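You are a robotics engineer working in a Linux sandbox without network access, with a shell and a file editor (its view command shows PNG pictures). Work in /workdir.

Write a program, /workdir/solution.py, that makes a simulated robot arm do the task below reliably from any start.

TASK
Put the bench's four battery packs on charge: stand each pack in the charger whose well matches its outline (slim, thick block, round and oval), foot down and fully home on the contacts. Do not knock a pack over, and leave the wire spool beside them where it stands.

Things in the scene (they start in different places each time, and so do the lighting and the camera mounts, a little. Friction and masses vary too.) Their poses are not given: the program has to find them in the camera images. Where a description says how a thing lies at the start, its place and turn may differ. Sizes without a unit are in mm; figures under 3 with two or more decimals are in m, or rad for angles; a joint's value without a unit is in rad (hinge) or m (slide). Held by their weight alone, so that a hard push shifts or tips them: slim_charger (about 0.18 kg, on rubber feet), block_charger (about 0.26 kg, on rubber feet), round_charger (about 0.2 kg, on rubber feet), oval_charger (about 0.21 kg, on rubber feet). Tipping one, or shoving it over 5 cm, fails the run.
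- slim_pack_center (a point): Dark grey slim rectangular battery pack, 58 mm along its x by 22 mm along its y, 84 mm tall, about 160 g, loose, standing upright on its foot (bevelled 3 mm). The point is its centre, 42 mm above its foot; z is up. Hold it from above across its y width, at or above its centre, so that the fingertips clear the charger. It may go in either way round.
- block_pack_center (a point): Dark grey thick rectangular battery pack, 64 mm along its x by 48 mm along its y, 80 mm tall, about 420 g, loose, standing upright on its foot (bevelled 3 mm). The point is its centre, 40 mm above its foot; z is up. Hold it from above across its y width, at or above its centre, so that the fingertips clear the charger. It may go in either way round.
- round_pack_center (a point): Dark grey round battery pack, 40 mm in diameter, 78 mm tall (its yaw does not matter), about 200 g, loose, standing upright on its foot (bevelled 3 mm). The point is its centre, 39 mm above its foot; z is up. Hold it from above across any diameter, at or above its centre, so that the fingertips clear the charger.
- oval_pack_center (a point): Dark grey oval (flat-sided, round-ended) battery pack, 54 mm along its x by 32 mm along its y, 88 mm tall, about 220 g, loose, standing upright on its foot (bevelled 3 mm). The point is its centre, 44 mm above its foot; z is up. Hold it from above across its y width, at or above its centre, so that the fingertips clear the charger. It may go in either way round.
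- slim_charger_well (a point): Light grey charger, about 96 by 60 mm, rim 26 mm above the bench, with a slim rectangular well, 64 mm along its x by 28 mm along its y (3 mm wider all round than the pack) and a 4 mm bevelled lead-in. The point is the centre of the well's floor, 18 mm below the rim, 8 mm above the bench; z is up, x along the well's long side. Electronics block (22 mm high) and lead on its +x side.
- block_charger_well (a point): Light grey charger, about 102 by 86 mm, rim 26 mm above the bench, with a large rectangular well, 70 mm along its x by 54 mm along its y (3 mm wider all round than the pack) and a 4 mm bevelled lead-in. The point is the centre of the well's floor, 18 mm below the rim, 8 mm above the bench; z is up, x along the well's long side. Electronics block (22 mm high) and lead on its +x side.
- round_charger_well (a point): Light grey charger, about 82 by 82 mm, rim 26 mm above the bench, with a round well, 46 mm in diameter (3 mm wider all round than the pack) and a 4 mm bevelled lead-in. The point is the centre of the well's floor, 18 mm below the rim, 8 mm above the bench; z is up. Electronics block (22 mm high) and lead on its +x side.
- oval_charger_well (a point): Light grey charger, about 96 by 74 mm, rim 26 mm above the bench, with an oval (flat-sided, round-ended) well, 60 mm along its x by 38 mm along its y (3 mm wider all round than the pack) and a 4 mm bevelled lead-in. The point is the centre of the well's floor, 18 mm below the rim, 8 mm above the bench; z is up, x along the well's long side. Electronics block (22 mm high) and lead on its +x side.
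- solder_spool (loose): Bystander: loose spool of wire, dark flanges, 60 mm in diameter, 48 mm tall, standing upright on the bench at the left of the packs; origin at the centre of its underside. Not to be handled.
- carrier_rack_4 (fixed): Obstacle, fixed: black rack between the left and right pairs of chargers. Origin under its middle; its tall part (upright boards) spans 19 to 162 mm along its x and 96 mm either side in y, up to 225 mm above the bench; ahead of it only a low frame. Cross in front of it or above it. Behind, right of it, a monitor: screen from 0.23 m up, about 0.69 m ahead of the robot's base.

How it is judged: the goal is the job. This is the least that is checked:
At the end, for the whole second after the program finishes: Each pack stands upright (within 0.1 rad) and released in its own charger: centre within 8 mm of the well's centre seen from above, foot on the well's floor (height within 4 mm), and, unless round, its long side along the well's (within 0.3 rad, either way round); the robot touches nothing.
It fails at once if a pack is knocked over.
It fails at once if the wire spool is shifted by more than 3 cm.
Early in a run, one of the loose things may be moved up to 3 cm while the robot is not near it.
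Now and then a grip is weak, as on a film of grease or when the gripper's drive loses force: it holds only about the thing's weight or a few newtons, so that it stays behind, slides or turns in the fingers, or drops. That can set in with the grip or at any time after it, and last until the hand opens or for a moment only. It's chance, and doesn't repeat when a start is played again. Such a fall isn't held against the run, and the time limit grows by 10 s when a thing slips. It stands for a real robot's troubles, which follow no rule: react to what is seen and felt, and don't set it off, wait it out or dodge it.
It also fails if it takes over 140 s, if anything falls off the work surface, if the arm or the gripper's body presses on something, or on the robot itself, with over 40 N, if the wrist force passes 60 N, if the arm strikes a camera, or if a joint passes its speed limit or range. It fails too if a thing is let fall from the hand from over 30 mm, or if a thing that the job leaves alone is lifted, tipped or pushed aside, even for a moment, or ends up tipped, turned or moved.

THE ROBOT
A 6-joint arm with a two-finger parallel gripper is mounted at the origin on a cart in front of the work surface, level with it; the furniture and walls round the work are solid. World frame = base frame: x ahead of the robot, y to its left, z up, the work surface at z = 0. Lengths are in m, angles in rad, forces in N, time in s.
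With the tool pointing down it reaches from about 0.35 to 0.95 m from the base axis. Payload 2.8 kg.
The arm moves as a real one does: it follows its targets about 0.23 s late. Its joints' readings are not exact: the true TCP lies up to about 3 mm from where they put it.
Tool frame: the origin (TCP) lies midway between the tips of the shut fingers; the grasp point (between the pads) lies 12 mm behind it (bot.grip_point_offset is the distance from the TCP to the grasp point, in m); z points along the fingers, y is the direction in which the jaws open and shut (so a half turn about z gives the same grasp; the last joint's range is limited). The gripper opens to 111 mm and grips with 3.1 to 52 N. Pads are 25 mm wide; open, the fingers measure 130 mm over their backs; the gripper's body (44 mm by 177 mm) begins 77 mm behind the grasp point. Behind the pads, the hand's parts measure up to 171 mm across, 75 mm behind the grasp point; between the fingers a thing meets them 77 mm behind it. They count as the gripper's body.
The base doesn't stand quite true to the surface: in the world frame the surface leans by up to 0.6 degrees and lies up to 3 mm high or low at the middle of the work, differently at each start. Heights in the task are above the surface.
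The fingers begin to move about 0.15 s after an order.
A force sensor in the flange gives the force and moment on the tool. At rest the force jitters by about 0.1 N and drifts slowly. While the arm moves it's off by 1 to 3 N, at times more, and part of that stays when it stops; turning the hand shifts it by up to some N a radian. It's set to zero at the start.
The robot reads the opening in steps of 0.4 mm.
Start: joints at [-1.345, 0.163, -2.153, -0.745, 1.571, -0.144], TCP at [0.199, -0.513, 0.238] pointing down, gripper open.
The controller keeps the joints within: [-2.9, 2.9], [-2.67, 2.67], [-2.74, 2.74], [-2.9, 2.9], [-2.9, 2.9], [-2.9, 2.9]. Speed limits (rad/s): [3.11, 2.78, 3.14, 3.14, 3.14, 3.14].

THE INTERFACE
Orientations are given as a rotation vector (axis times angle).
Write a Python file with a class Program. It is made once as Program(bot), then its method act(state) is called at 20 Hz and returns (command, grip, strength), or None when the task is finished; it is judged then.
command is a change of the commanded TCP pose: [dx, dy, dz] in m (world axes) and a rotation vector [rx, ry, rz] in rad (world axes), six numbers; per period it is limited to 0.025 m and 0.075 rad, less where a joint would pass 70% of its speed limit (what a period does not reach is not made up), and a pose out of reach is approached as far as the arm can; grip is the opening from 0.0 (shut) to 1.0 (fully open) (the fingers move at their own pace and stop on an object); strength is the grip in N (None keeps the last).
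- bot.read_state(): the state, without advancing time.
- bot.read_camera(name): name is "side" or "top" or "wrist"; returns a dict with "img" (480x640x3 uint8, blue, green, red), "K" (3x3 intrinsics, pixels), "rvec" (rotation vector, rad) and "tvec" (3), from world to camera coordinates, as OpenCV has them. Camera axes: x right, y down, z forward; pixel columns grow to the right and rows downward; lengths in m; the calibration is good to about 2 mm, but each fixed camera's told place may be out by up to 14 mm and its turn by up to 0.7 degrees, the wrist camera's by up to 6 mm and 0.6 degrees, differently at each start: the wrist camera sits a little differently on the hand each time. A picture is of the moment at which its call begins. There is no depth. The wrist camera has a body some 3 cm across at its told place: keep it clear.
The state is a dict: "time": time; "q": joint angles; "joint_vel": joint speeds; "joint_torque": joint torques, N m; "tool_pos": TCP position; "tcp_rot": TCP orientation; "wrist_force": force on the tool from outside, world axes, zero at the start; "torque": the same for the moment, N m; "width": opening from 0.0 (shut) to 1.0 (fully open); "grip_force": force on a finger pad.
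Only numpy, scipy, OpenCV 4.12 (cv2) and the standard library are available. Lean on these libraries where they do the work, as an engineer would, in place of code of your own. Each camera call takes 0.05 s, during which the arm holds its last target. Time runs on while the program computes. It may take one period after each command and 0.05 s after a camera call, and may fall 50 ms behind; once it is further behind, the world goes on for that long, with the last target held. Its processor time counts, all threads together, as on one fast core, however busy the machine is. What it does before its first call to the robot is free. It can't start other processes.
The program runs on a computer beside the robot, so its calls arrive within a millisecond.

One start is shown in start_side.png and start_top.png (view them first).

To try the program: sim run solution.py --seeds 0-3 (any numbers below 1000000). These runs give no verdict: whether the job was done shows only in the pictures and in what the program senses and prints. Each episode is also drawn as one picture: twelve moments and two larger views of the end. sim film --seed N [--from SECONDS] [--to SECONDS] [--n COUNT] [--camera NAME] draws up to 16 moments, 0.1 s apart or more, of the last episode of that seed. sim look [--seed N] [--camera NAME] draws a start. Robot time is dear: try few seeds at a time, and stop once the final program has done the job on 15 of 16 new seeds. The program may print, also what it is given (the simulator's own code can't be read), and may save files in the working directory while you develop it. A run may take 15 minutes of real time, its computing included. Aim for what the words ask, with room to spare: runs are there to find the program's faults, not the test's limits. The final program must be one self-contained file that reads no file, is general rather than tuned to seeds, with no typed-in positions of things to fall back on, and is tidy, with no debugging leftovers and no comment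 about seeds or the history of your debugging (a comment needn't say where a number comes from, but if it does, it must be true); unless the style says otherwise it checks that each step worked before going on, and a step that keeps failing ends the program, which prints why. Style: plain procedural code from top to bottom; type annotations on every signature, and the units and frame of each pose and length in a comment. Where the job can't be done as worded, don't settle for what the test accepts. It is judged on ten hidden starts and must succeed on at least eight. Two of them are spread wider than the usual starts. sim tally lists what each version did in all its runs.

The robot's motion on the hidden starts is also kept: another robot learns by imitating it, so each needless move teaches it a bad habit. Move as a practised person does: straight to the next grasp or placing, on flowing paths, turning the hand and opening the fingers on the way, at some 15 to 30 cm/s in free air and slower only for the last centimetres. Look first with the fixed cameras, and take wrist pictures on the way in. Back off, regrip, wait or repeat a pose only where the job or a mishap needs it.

View /workdir/start_side.png

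View /workdir/start_top.png

```bash
cd /workdir; ls -la; sim --help; sim run --help; sim look --help; sim film --help; nproc; python3 -V; python3 -c "import scipy,numpy;print(scipy.__version__,numpy.__version__)"
```

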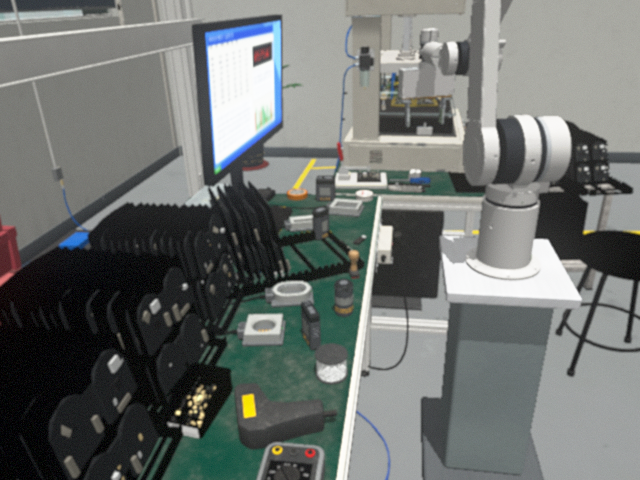

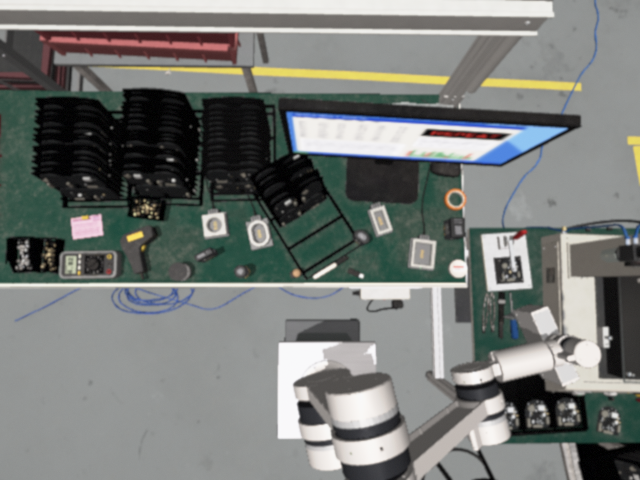

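```text
total 892
drwxr-xr-x  3 agent agent   4096 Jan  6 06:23 .
drwxr-xr-x 23 root  root    4096 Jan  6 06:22 ..
drwxr-xr-x  2 agent agent   4096 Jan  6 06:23 pics
-rw-r--r--  1 agent agent 509999 Jan  1  1970 start_side.png
-rw-r--r--  1 agent agent 386668 Jan  1  1970 start_top.png
usage: sim [-h] {run,look,film,tally} ...

positional arguments:
  {run,look,film,tally}

options:
  -h, --help            show this help message and exit
usage: sim run [-h] [--seeds SEEDS] [--film] program

positional arguments:
  program

options:
  -h, --help     show this help message and exit
  --seeds SEEDS
  --film
usage: sim look [-h] [--seed SEED] [--camera CAMERA]

options:
  -h, --help       show this help message and exit
  --seed SEED
  --camera CAMERA
usage: sim film [-h] [--seed SEED] [--from START] [--to STOP] [--n N]
                [--camera CAMERA]

options:
  -h, --help       show this help message and exit
  --seed SEED
  --from START
  --to STOP
  --n N
  --camera CAMERA
4
Python 3.13.15
1.16.1 2.3.5
```

```bash
cd /workdir; mkdir -p dev; cat > dev/probe.py <<'E'
import numpy as np, cv2, pickle, os, glob
class Program:
    def __init__(s,bot):
        n=len(glob.glob('/workdir/dev/st_*.pkl'))
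        d={c:bot.read_camera(c) for c in('top','side','wrist')}
        d['top2']=bot.read_camera('top')
        d['state']=bot.read_state()
        pickle.dump(d,open('/workdir/dev/st_%d.pkl'%os.getpid(),'wb'))
        print(os.getpid(),d['state'],bot.grip_point_offset,[a for a in dir(bot) if a[0]!='_'])
        for c in('top','side','wrist'):
            R=cv2.Rodrigues(np.array(d[c]['rvec']))[0]
            print(c,d[c]['K'],R,-R.T@d[c]['tvec'])
    def act(s,st): return None
E
sim run dev/probe.py --seeds 0; ls dev pics; sim look --seed 1; sim look --seed 1 --camera top; sim tally
```

```text
seed 0: ran (1.5 s)
  peaks (forces smoothed over 0.04 s; joint_speed as a share of its limit): {'wrist_N': 0.02, 'joint_speed': 0.0}
  printed:
    873 {'time': 0.2, 'q': array([-1.34540512,  0.16308397, -2.15383271, -0.74448212,  1.57079214,
           -0.14439672]), 'joint_vel': array([ 0.00065294,  0.00029783,  0.00013588, -0.00072298,  0.00110438,
            0.00044548]), 'joint_torque': array([-5.91117797e-02, -2.27716605e+01,  1.66357907e+01, -4.36325178e+00,
            1.10572874e-03, -5.03451072e-03]), 'tool_pos': array([ 0.19867326, -0.51237335,  0.23783074]), 'tcp_rot': array([-2.59105940e+00,  1.77455762e+00,  1.89559598e-03]), 'wrist_force': array([-0.24689414, -0.07774848, -0.25793044]), 'torque': array([0.00246157, 0.01242134, 0.00120342]), 'grip_force': 0.0, 'width': 0.9996575342465752} 0.0115 ['MotionError', 'grip_point_offset', 'read_camera', 'read_state']
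    top [[413.26622141   0.         320.69403823]
     [  0.         413.26622141 234.80252732]
     [  0.           0.           1.        ]] [[-0.00302108 -0.99998567 -0.0044198 ]
     [-0.99534518  0.00343275 -0.09631295]
     [ 0.09632674  0.00410826 -0.99534129]] [0.36128995 0.04619753 1.37262177]
    side [[514.13613293   0.         323.11418416]
     [  0.         514.13613293 235.98589781]
     [  0.           0.           1.        ]] [[-0.98591733 -0.16702005 -0.008445  ]
     [-0.06224805  0.41338211 -0.90842744]
     [ 0.15521661 -0.89510867 -0.41795726]] [0.25903769 1.21710376 0.60818945]
    wrist [[330.46908131   0.         318.815643  ]
     [  0.         330.46908131 237.31264982]
     [  0.           0.           1.        ]] [[-9.32258891e-01 -3.61791704e-01  3.51570425e-04]
     [-3.48039195e-01  8.97086183e-01  2.72222518e-01]
     [-9.88032378e-02  2.53659503e-01 -9.62234263e-01]] [ 0.22596793 -0.58452121  0.40129397]
1 run
dev:
probe.py
st_873.pkl

pics:
picture: /workdir/pics/look_1.png
picture: /workdir/pics/look_2.png
version 1, dev/probe.py: 1 runs, on seeds 0; peak wrist force 0 N, highest fall 0 mm, largest shift of a thing to be left alone 0 mm
The program as it stands hasn't run.
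```

View /workdir/pics/look_1.png

View /workdir/pics/look_2.png

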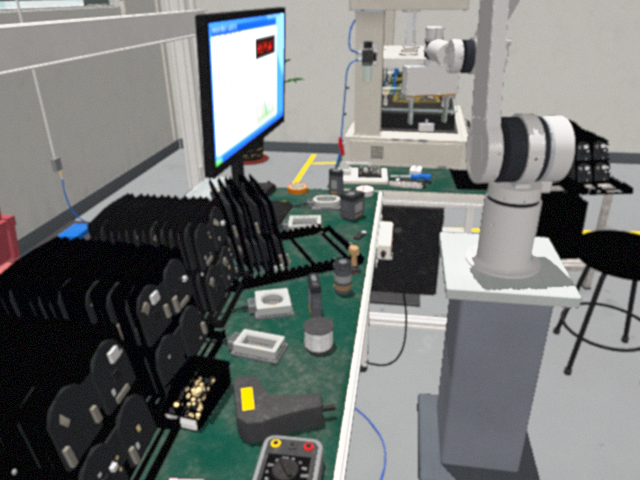

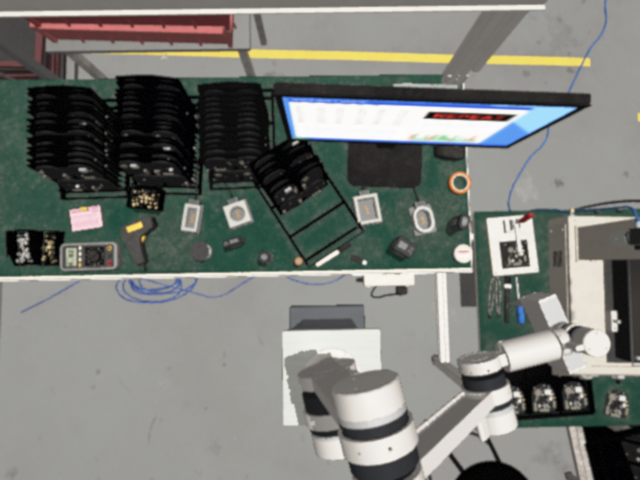

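```bash
cd /workdir; mv dev/st_873.pkl dev/s0.pkl; sed -i '/print/d;/for c in(.top.,.side.,.wrist.):$/d;/R=cv2/d' dev/probe.py; cat dev/probe.py; for s in 1 2 3 4 5 6 7 8 9 10 11; do sim run dev/probe.py --seeds $s >/dev/null; mv dev/st_*.pkl dev/s$s.pkl; done; ls dev
cat > dev/ortho.py <<'E'
import numpy as np, cv2, pickle,sys
def ortho(c,z=0,x0=.25,x1=.75,y0=-.6,y1=.65,res=.001):
    xs=np.arange(x1,x0,-res); ys=np.arange(y1,y0,-res)
    X,Y=np.meshgrid(xs,ys,indexing='ij')
    R=cv2.Rodrigues(np.array(c['rvec']))[0]
    P=np.stack([X,Y,np.full_like(X,z)],-1)@R.T+np.ravel(c['tvec'])
    P=P@np.array(c['K']).T
    return cv2.remap(c['img'],(P[...,0]/P[...,2]).astype('f4'),(P[...,1]/P[...,2]).astype('f4'),cv2.INTER_CUBIC)
if __name__=='__main__':
  for k in range(3):
    o=[]
    for s in range(4*k,4*k+4):
        d=pickle.load(open(f'dev/s{s}.pkl','rb'))
        im=ortho(d['top'],x0=.3,x1=.7)
        im=(255*(im/255.)**.7).astype('u1')
        for y in np.arange(-.5,.65,.1): cv2.putText(im,'%.1f'%y,(int((.65-y)*1000),395),0,.4,(0,0,255))
        for x in np.arange(.4,.7,.1): cv2.putText(im,'%.1f'%x,(0,int((.7-x)*1000)),0,.4,(0,0,255))
        o.append(im)
    cv2.imwrite(f'dev/o{k}.png',np.vstack(o))
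E
python3 dev/ortho.py
```

View /workdir/dev/o0.png

View /workdir/dev/o1.png

View /workdir/dev/o2.png

```text
import numpy as np, cv2, pickle, os, glob
class Program:
    def __init__(s,bot):
        n=len(glob.glob('/workdir/dev/st_*.pkl'))
        d={c:bot.read_camera(c) for c in('top','side','wrist')}
        d['top2']=bot.read_camera('top')
        d['state']=bot.read_state()
        pickle.dump(d,open('/workdir/dev/st_%d.pkl'%os.getpid(),'wb'))
    def act(s,st): return None
probe.py
s0.pkl
s1.pkl
s10.pkl
s11.pkl
s2.pkl
s3.pkl
s4.pkl
s5.pkl
s6.pkl
s7.pkl
s8.pkl
s9.pkl
```

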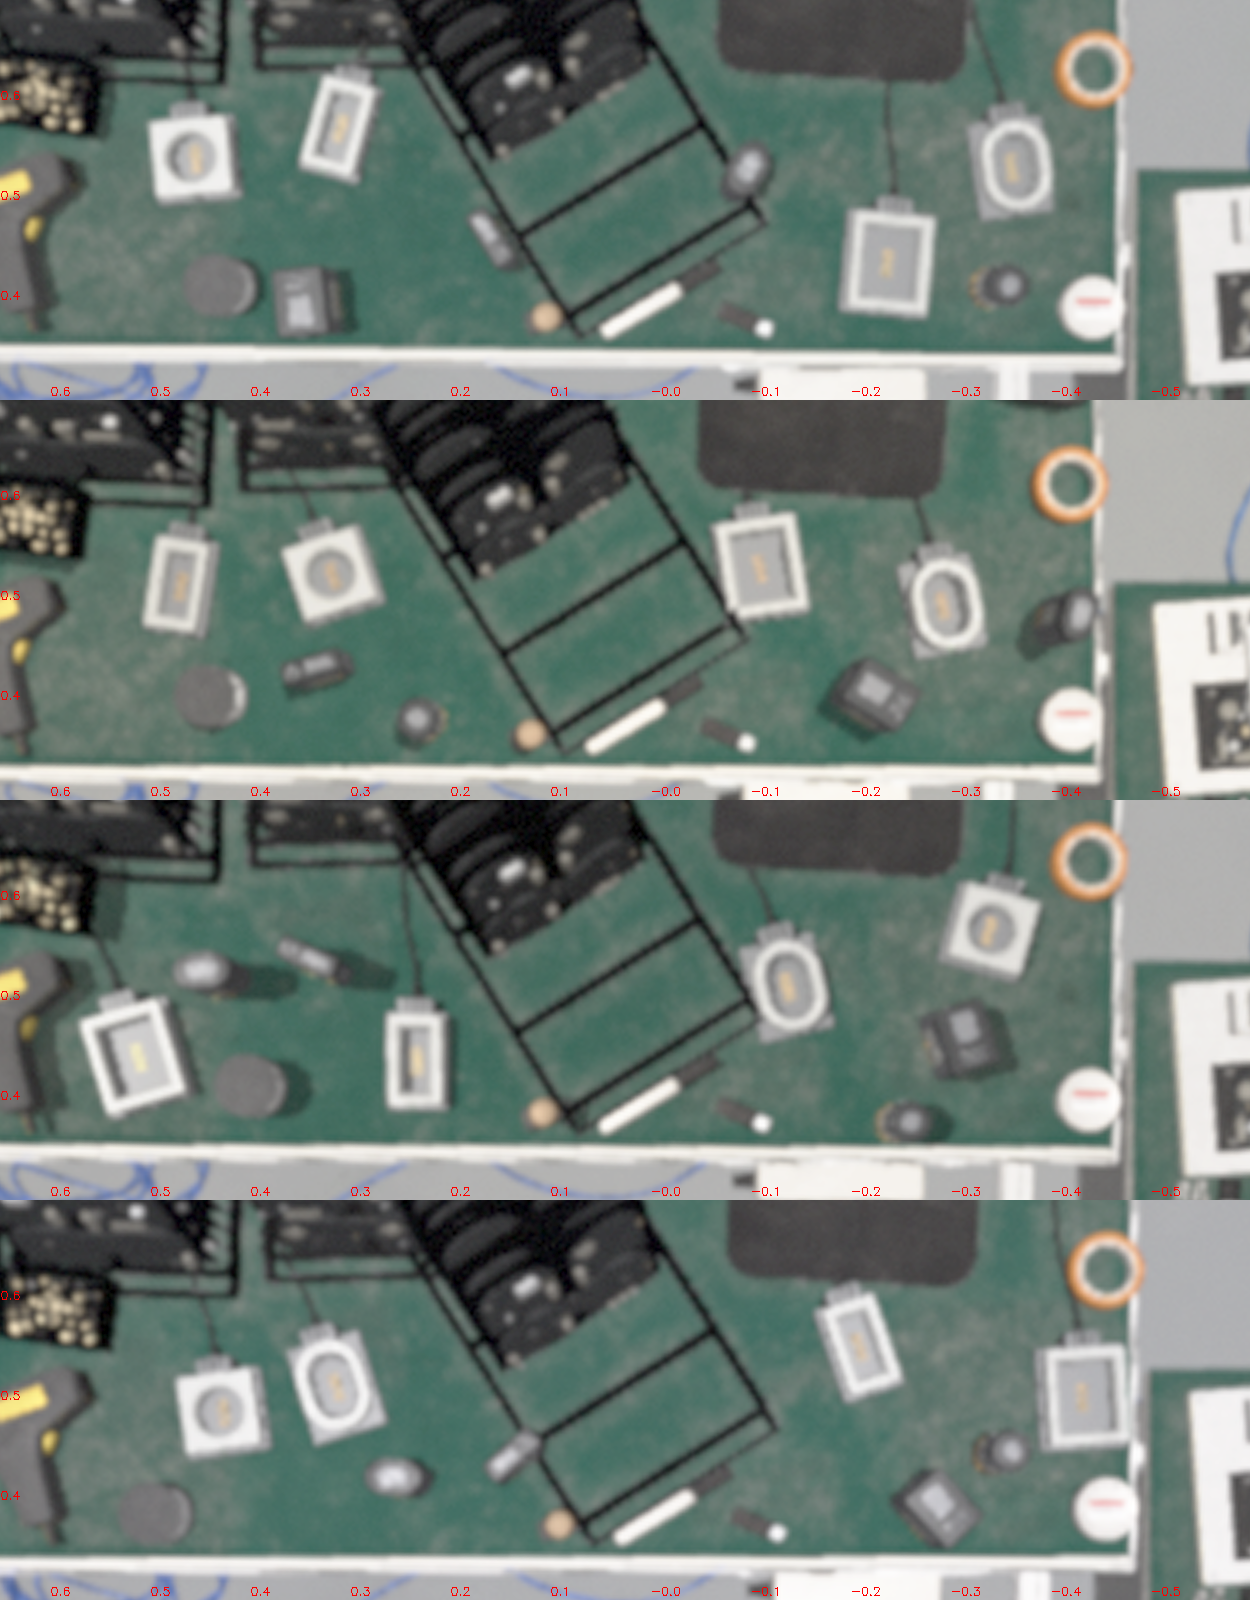

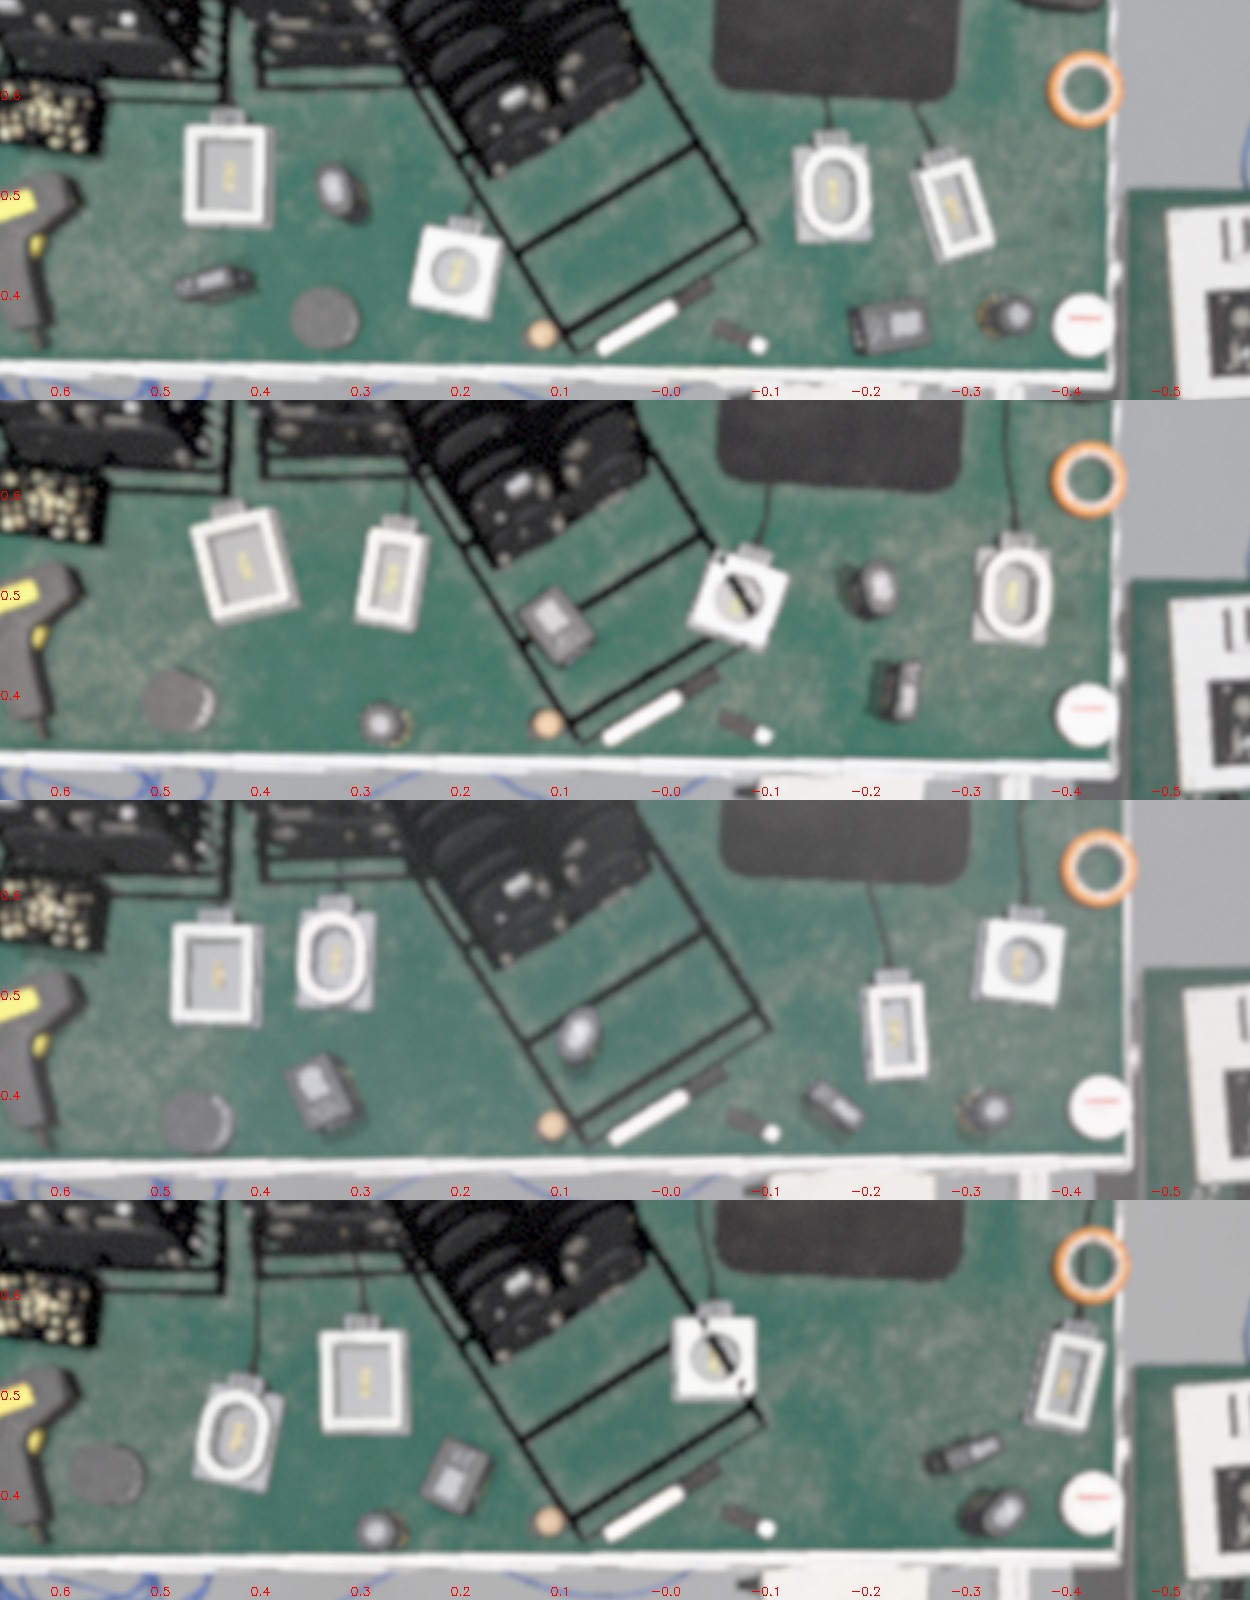

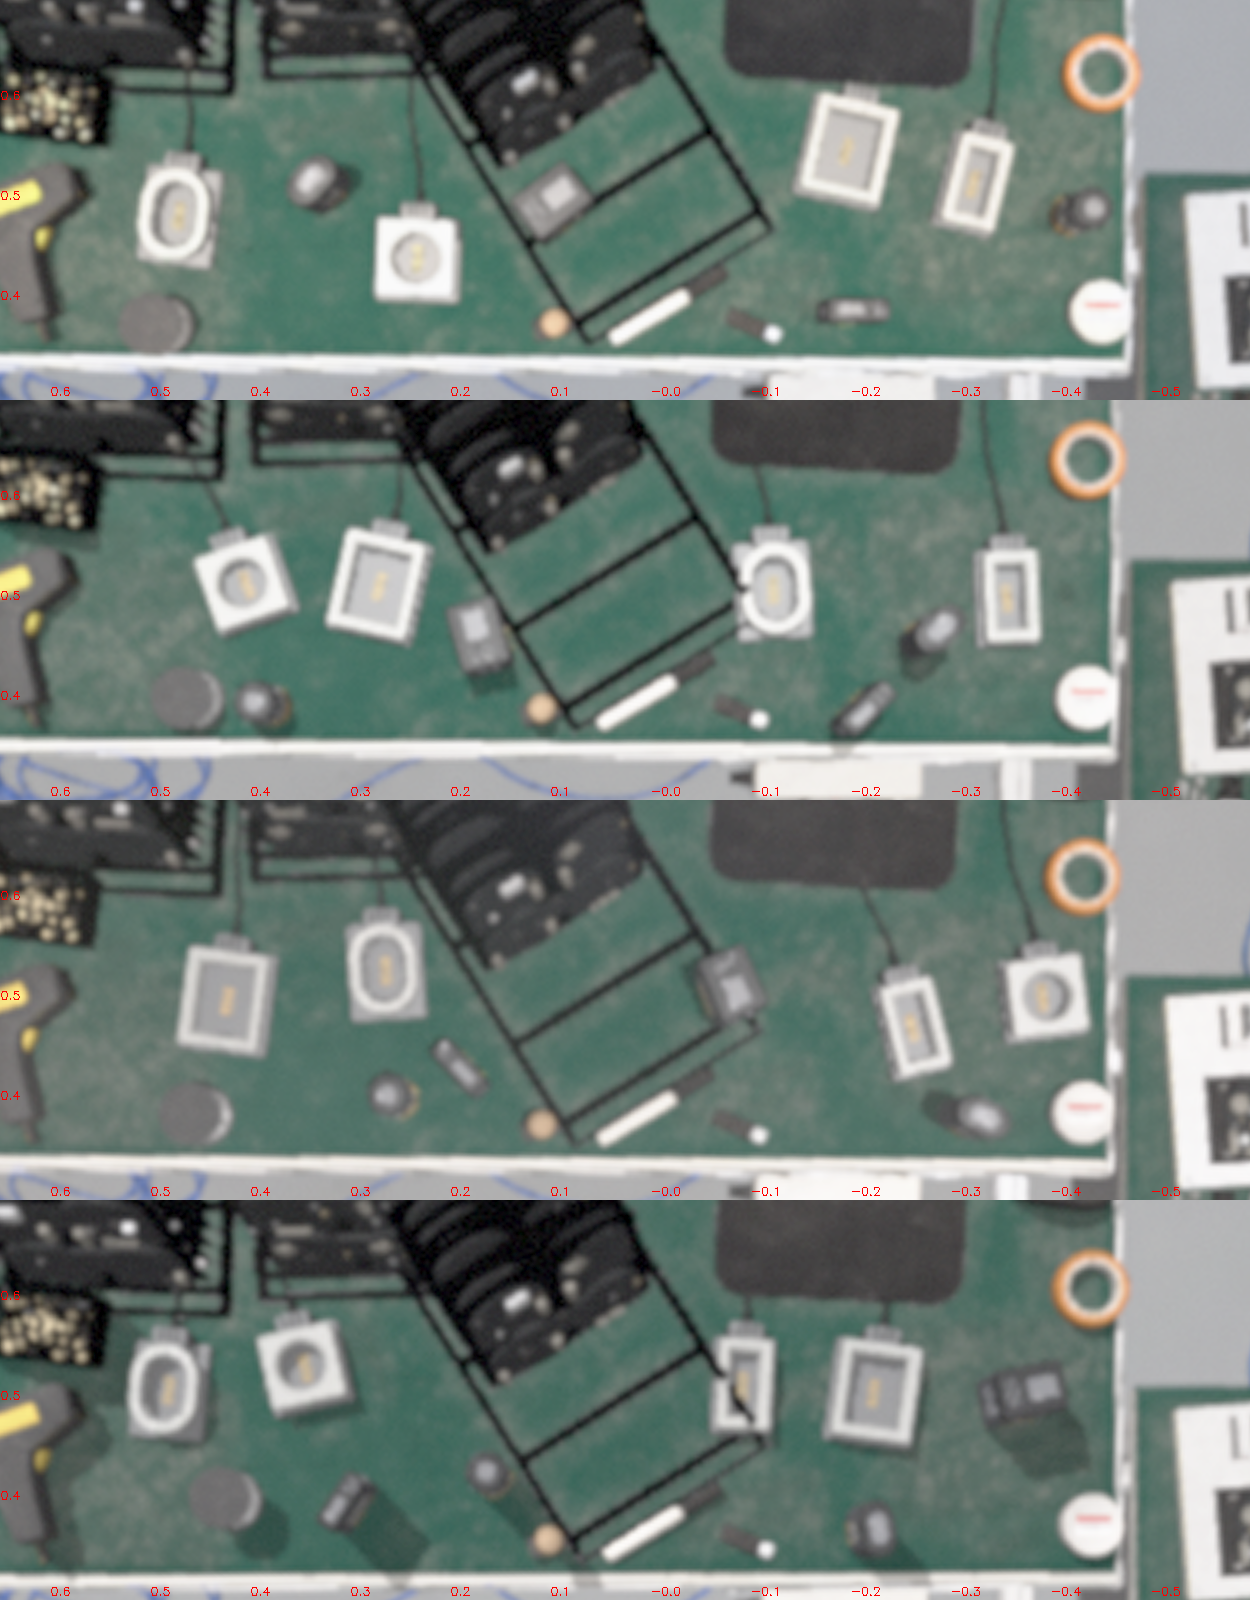

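```bash
cd /workdir; cat > dev/survey.py <<'E'
import numpy as np, cv2, pickle, os
from scipy.spatial.transform import Rotation as Ro
def Rd(y): return Ro.from_euler('z',y)*Ro.from_euler('x',np.pi)
class Program:
    def __init__(s,bot):
        s.bot=bot; s.log=[]; s.pics=[]; st=bot.read_state(); s.p=np.array(st['tool_pos']); s.R=Ro.from_rotvec(st['tcp_rot'])
        s.top={c:bot.read_camera(c) for c in('top','side')}
        s.g=s.run()
    def run(s):
        s.pics.append((s.bot.read_state(),s.bot.read_camera('wrist')))
        for p,y,g in [((.42,-.35,.2),-.3,1),((.45,-.25,.14),0,.7),((.45,-.1,.14),0,.5),((.42,0.05,.2),0,.3),((.42,.25,.2),0,0),((.45,.35,.14),0,.5),((.45,.45,.14),0.8,.7),((.45,.35,.2),2.8,.7)]:
            n=0;k=0
            while n<14:
                d=np.array(p)-s.p; r=(Rd(y)*s.R.inv()).as_rotvec()
                f=min(1,.012/max(np.linalg.norm(d),1e-9),.06/max(np.linalg.norm(r),1e-9))
                if f==1:n+=1
                s.p+=d*f; s.R=Ro.from_rotvec(r*f)*s.R
                k+=1
                if k%8==0 and n==0: s.pics.append((s.bot.read_state(),s.bot.read_camera('wrist')))
                yield np.r_[d*f,r*f],g,20
            s.pics.append((s.bot.read_state(),s.bot.read_camera('wrist')))
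        pickle.dump((s.top,s.pics,s.log),open('/workdir/dev/sv.pkl','wb'))
    def act(s,st):
        s.log.append((st,s.p.copy()))
        return next(s.g,None)
E
for s in 5 11; do sim run dev/survey.py --seeds $s; mv dev/sv.pkl dev/sv$s.pkl; done
python3 - <<'E'
import pickle,cv2,numpy as np
for s in (5,11):
    top,pics,log=pickle.load(open(f'dev/sv{s}.pkl','rb'))
    print(len(pics))
    ims=[]
    for i,(st,c) in enumerate(pics):
        im=c['img'].copy();cv2.putText(im,str(i),(5,30),0,1,(0,0,255),2)
        if np.abs(st['joint_vel']).max()<.1: ims.append(im);print(i,st['tool_pos'].round(3),st['q'].round(2),st['width'],st['wrist_force'].round(1))
    ims=(ims+[ims[0]*0]*9)[:9]
    cv2.imwrite(f'dev/w{s}.png',np.vstack([np.hstack(ims[i:i+3]) for i in (0,3,6)]))
for st,p in log[:70]: print(round(st['time'],2),p.round(4),st['tool_pos'].round(4),st['wrist_force'].round(1),round(st['width'],3))
E
```

View /workdir/dev/w5.png

View /workdir/dev/w11.png

```text
seed 5: ran (14.6 s)
  peaks (forces smoothed over 0.04 s; joint_speed as a share of its limit): {'wrist_N': 1.49, 'joint_speed': 0.4}
seed 5 drawn, picture: /workdir/pics/film_13_5.png
1 run
seed 11: ran (14.6 s)
  peaks (forces smoothed over 0.04 s; joint_speed as a share of its limit): {'wrist_N': 1.49, 'joint_speed': 0.4}
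seed 11 drawn, picture: /workdir/pics/film_14_11.png
1 run
22
0 [ 0.199 -0.512  0.238] [-1.35  0.16 -2.15 -0.74  1.57 -0.14] 0.9996575342465752 [ 0.1  0.  -0.1]
3 [ 0.419 -0.351  0.201] [-0.84  0.24 -2.21 -0.88  1.57 -0.54] 0.9996575342465752 [-2.2 -2.8 -0.3]
5 [ 0.45  -0.251  0.142] [-0.66  0.34 -2.36 -1.13  1.57 -0.66] 0.7011986301369862 [-2.6 -4.5 -0.2]
7 [ 0.45  -0.101  0.14 ] [-0.39  0.26 -2.51 -1.2   1.57 -0.39] 0.4998287671232876 [-1.7 -4.3 -0.3]
9 [0.42  0.049 0.199] [-0.07 -0.03 -2.53 -0.93  1.57 -0.07] 0.29845890410958903 [-1.7 -3.8 -0.4]
12 [0.42  0.249 0.201] [ 0.37  0.12 -2.37 -0.92  1.57  0.37] 0.003595890410958904 [-2.3 -3.8 -0.2]
14 [0.45  0.349 0.141] [ 0.52  0.42 -2.2  -1.05  1.57  0.52] 0.4998287671232876 [-1.7 -3.6  0.4]
16 [0.451 0.449 0.141] [ 0.66  0.52 -2.   -0.96  1.57 -0.14] 0.7011986301369862 [-1.2 -6.1 -0.3]
21 [0.45  0.35  0.201] [ 0.52  0.28 -2.14 -0.85  1.57 -2.28] 0.7011986301369862 [ 5.  -5.3 -0.5]
22
0 [ 0.199 -0.512  0.238] [-1.35  0.16 -2.15 -0.74  1.57 -0.14] 0.9996575342465752 [-0.  -0.  -0.2]
3 [ 0.419 -0.351  0.201] [-0.84  0.24 -2.21 -0.88  1.57 -0.54] 0.9996575342465752 [2.2 0.6 1. ]
5 [ 0.45  -0.251  0.142] [-0.66  0.34 -2.36 -1.13  1.57 -0.66] 0.7011986301369862 [ 2.7  0.8 -0.1]
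7 [ 0.45  -0.101  0.14 ] [-0.39  0.26 -2.51 -1.2   1.57 -0.39] 0.4998287671232876 [3.5 1.  0.5]
9 [0.42  0.049 0.199] [-0.07 -0.03 -2.53 -0.93  1.57 -0.07] 0.29845890410958903 [2.6 0.9 0.3]
12 [0.42  0.249 0.201] [ 0.37  0.12 -2.37 -0.92  1.57  0.37] 0.003595890410958904 [ 2.7  0.5 -0. ]
14 [0.45  0.349 0.141] [ 0.52  0.42 -2.2  -1.05  1.57  0.52] 0.4998287671232876 [ 2.8 -0.1  0.9]
16 [0.451 0.449 0.141] [ 0.66  0.52 -2.   -0.96  1.57 -0.14] 0.7011986301369862 [2.9 2.9 0.2]
21 [0.45  0.35  0.201] [ 0.52  0.28 -2.14 -0.85  1.57 -2.28] 0.7011986301369862 [-2.   4.8  0.6]
0.1 [ 0.1987 -0.5124  0.2378] [ 0.1987 -0.5124  0.2378] [-0.  -0.  -0.2] 1.0
0.2 [ 0.2083 -0.5053  0.2362] [ 0.1987 -0.5124  0.2378] [-0.1 -0.1  0.4] 1.0
0.25 [ 0.2179 -0.4983  0.2346] [ 0.1987 -0.5124  0.2378] [ 0.2 -0.   0.1] 1.0
0.3 [ 0.2274 -0.4913  0.2329] [ 0.1997 -0.512   0.2378] [-0.4 -1.2  1.3] 1.0
0.35 [ 0.237  -0.4842  0.2313] [ 0.2031 -0.5097  0.2369] [ 0.6 -2.   0.7] 1.0
0.4 [ 0.2466 -0.4772  0.2296] [ 0.209  -0.5054  0.2351] [ 1.  -1.4  1.5] 1.0
0.45 [ 0.2562 -0.4702  0.228 ] [ 0.2166 -0.4998  0.2333] [-0.2 -1.2 -0. ] 1.0
0.5 [ 0.2658 -0.4631  0.2264] [ 0.2251 -0.4935  0.2317] [-0.4 -0.1 -2.2] 1.0
0.6 [ 0.2754 -0.4561  0.2247] [ 0.2428 -0.4809  0.2293] [1.8 1.4 0. ] 1.0
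0.65 [ 0.2849 -0.4491  0.2231] [ 0.2506 -0.4752  0.2281] [ 1.2  1.9 -0.6] 1.0
0.7 [ 0.2945 -0.4421  0.2214] [ 0.2579 -0.4699  0.227 ] [ 1.6 -2.1 -1.5] 1.0
0.75 [ 0.3041 -0.435   0.2198] [ 0.2655 -0.4644  0.2259] [ 0.4 -0.9 -1. ] 1.0
0.8 [ 0.3137 -0.428   0.2182] [ 0.2736 -0.4586  0.2249] [ 1.4 -1.6  0.1] 1.0
0.85 [ 0.3233 -0.421   0.2165] [ 0.2823 -0.4524  0.2242] [ 2.2 -2.   1.4] 1.0
0.9 [ 0.3329 -0.4139  0.2149] [ 0.2913 -0.4461  0.2237] [ 2.4 -1.9 -0.3] 1.0
0.95 [ 0.3425 -0.4069  0.2133] [ 0.3006 -0.4395  0.2234] [ 1.4 -1.5 -0.1] 1.0
1.05 [ 0.352  -0.3999  0.2116] [ 0.3193 -0.4263  0.2218] [0.6 0.6 0.7] 1.0
1.1 [ 0.3616 -0.3928  0.21  ] [ 0.3272 -0.4203  0.2204] [-0.8  1.1  0.5] 1.0
1.15 [ 0.3712 -0.3858  0.2083] [ 0.3346 -0.4147  0.219 ] [ 1.  -0.8 -1.2] 1.0
1.2 [ 0.3808 -0.3788  0.2067] [ 0.3423 -0.4091  0.2176] [2.3 0.2 0.3] 1.0
1.25 [ 0.3904 -0.3717  0.2051] [ 0.3505 -0.4031  0.2161] [0.5 1.5 0.3] 1.0
1.3 [ 0.4    -0.3647  0.2034] [ 0.3589 -0.3965  0.2143] [0.6 0.6 1.7] 1.0
1.35 [ 0.4095 -0.3577  0.2018] [ 0.3675 -0.3893  0.2121] [ 1.2 -1.3 -0.9] 1.0
1.4 [ 0.4191 -0.3506  0.2001] [ 0.376  -0.3817  0.2095] [ 2.9 -2.3 -1. ] 1.0
1.45 [ 0.42 -0.35  0.2 ] [ 0.3845 -0.3738  0.2066] [ 2.4 -2.  -0.9] 1.0
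1.5 [ 0.42 -0.35  0.2 ] [ 0.393  -0.3664  0.2042] [ 4.4 -0.  -0. ] 1.0
1.55 [ 0.42 -0.35  0.2 ] [ 0.4006 -0.3604  0.2024] [2.1 1.1 0.3] 1.0
1.6 [ 0.42 -0.35  0.2 ] [ 0.4064 -0.356   0.2012] [1.  0.6 0.7] 1.0
1.65 [ 0.42 -0.35  0.2 ] [ 0.4107 -0.3535  0.2007] [2.  1.2 0.1] 1.0
1.7 [ 0.42 -0.35  0.2 ] [ 0.4137 -0.3521  0.2006] [ 1.2  0.2 -0.4] 1.0
1.75 [ 0.42 -0.35  0.2 ] [ 0.4157 -0.3515  0.2006] [2.4 0.9 0.6] 1.0
1.8 [ 0.42 -0.35  0.2 ] [ 0.4169 -0.3511  0.2007] [ 1.9 -0.1  0.5] 1.0
1.85 [ 0.42 -0.35  0.2 ] [ 0.4177 -0.351   0.2008] [1.9 0.5 0.3] 1.0
1.9 [ 0.42 -0.35  0.2 ] [ 0.4183 -0.351   0.2009] [ 1.9  0.7 -0. ] 1.0
1.95 [ 0.42 -0.35  0.2 ] [ 0.4187 -0.3509  0.2009] [2.1 0.5 0.2] 1.0
2.0 [ 0.42 -0.35  0.2 ] [ 0.419  -0.3509  0.2009] [2.  0.1 0.3] 1.0
2.05 [ 0.42 -0.35  0.2 ] [ 0.4192 -0.3508  0.2008] [2.1 0.2 0.2] 1.0
2.1 [ 0.42 -0.35  0.2 ] [ 0.4194 -0.3508  0.2008] [2.2 0.6 1. ] 1.0
2.2 [ 0.423 -0.34   0.194] [ 0.4196 -0.3507  0.2007] [2.3 0.5 0.3] 1.0
2.25 [ 0.426  -0.3301  0.188 ] [ 0.42   -0.3505  0.2008] [ 1.5 -0.3  0.6] 1.0
2.3 [ 0.429  -0.3201  0.1821] [ 0.422  -0.3501  0.2015] [ 1.4 -2.   1.2] 1.0
2.35 [ 0.432  -0.3101  0.1761] [ 0.4249 -0.3477  0.2012] [ 3.5 -1.3  1. ] 0.974
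2.4 [ 0.4349 -0.3002  0.1701] [ 0.427  -0.3416  0.1977] [ 3.  -1.9  1.2] 0.931
2.45 [ 0.4379 -0.2902  0.1641] [ 0.429  -0.3336  0.1924] [ 2.6 -1.   2.1] 0.881
2.5 [ 0.4409 -0.2802  0.1581] [ 0.4315 -0.3249  0.1869] [ 2.1 -0.5  1.9] 0.827
2.6 [ 0.4439 -0.2703  0.1522] [ 0.4371 -0.3068  0.1755] [1.8 1.5 1.5] 0.726
2.65 [ 0.4469 -0.2603  0.1462] [ 0.4393 -0.2986  0.1703] [3.9 0.6 0.3] 0.708
2.7 [ 0.4499 -0.2503  0.1402] [ 0.4417 -0.291   0.1657] [3.  0.4 0.9] 0.705
2.75 [ 0.45 -0.25  0.14] [ 0.4443 -0.2833  0.1613] [2.3 0.6 0.7] 0.701
2.8 [ 0.45 -0.25  0.14] [ 0.4468 -0.2752  0.1565] [ 6.  -1.7  1.5] 0.701
2.85 [ 0.45 -0.25  0.14] [ 0.4487 -0.2678  0.1518] [3.1 0.8 1.4] 0.701
2.9 [ 0.45 -0.25  0.14] [ 0.4498 -0.262   0.1478] [3.1 1.6 1. ] 0.701
2.95 [ 0.45 -0.25  0.14] [ 0.4504 -0.2579  0.1449] [2.9 1.2 1. ] 0.701
3.0 [ 0.45 -0.25  0.14] [ 0.4506 -0.2553  0.1433] [3.3 1.6 0.3] 0.701
3.05 [ 0.45 -0.25  0.14] [ 0.4507 -0.2537  0.1425] [2.9 1.1 0.4] 0.701
3.1 [ 0.45 -0.25  0.14] [ 0.4507 -0.2529  0.1423] [2.7 0.5 0.3] 0.701
3.15 [ 0.45 -0.25  0.14] [ 0.4507 -0.2524  0.1423] [2.5 1.  0.3] 0.701
3.2 [ 0.45 -0.25  0.14] [ 0.4507 -0.252   0.1422] [2.3 0.5 0.3] 0.701
3.25 [ 0.45 -0.25  0.14] [ 0.4506 -0.2517  0.1421] [ 2.3  0.3 -0.1] 0.701
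3.3 [ 0.45 -0.25  0.14] [ 0.4505 -0.2515  0.142 ] [ 2.3  0.3 -0.1] 0.701
3.35 [ 0.45 -0.25  0.14] [ 0.4505 -0.2513  0.1419] [2.3 0.5 0. ] 0.701
3.4 [ 0.45 -0.25  0.14] [ 0.4504 -0.2512  0.1416] [ 2.7  0.8 -0.1] 0.701
3.5 [ 0.45  -0.238  0.14 ] [ 0.4502 -0.2508  0.1409] [3.1 1.2 0.5] 0.701
3.55 [ 0.45  -0.226  0.14 ] [ 0.4501 -0.2503  0.1407] [ 2.3 -0.1  1.6] 0.701
3.6 [ 0.45  -0.214  0.14 ] [ 0.4499 -0.2478  0.1399] [ 2.7 -1.4  1.1] 0.701
3.65 [ 0.45  -0.202  0.14 ] [ 0.4494 -0.2424  0.1381] [2.5 1.3 1.4] 0.676
3.7 [ 0.45 -0.19  0.14] [ 0.4489 -0.2345  0.1364] [1.6 1.8 0.4] 0.633
3.75 [ 0.45  -0.178  0.14 ] [ 0.4487 -0.225   0.1358] [ 2.8  1.2 -0.5] 0.579
3.8 [ 0.45  -0.166  0.14 ] [ 0.449  -0.2147  0.1362] [ 2.4  0.7 -1.6] 0.532
3.9 [ 0.45  -0.154  0.14 ] [ 0.4498 -0.1932  0.1375] [ 3.5  1.6 -1.8] 0.503
```

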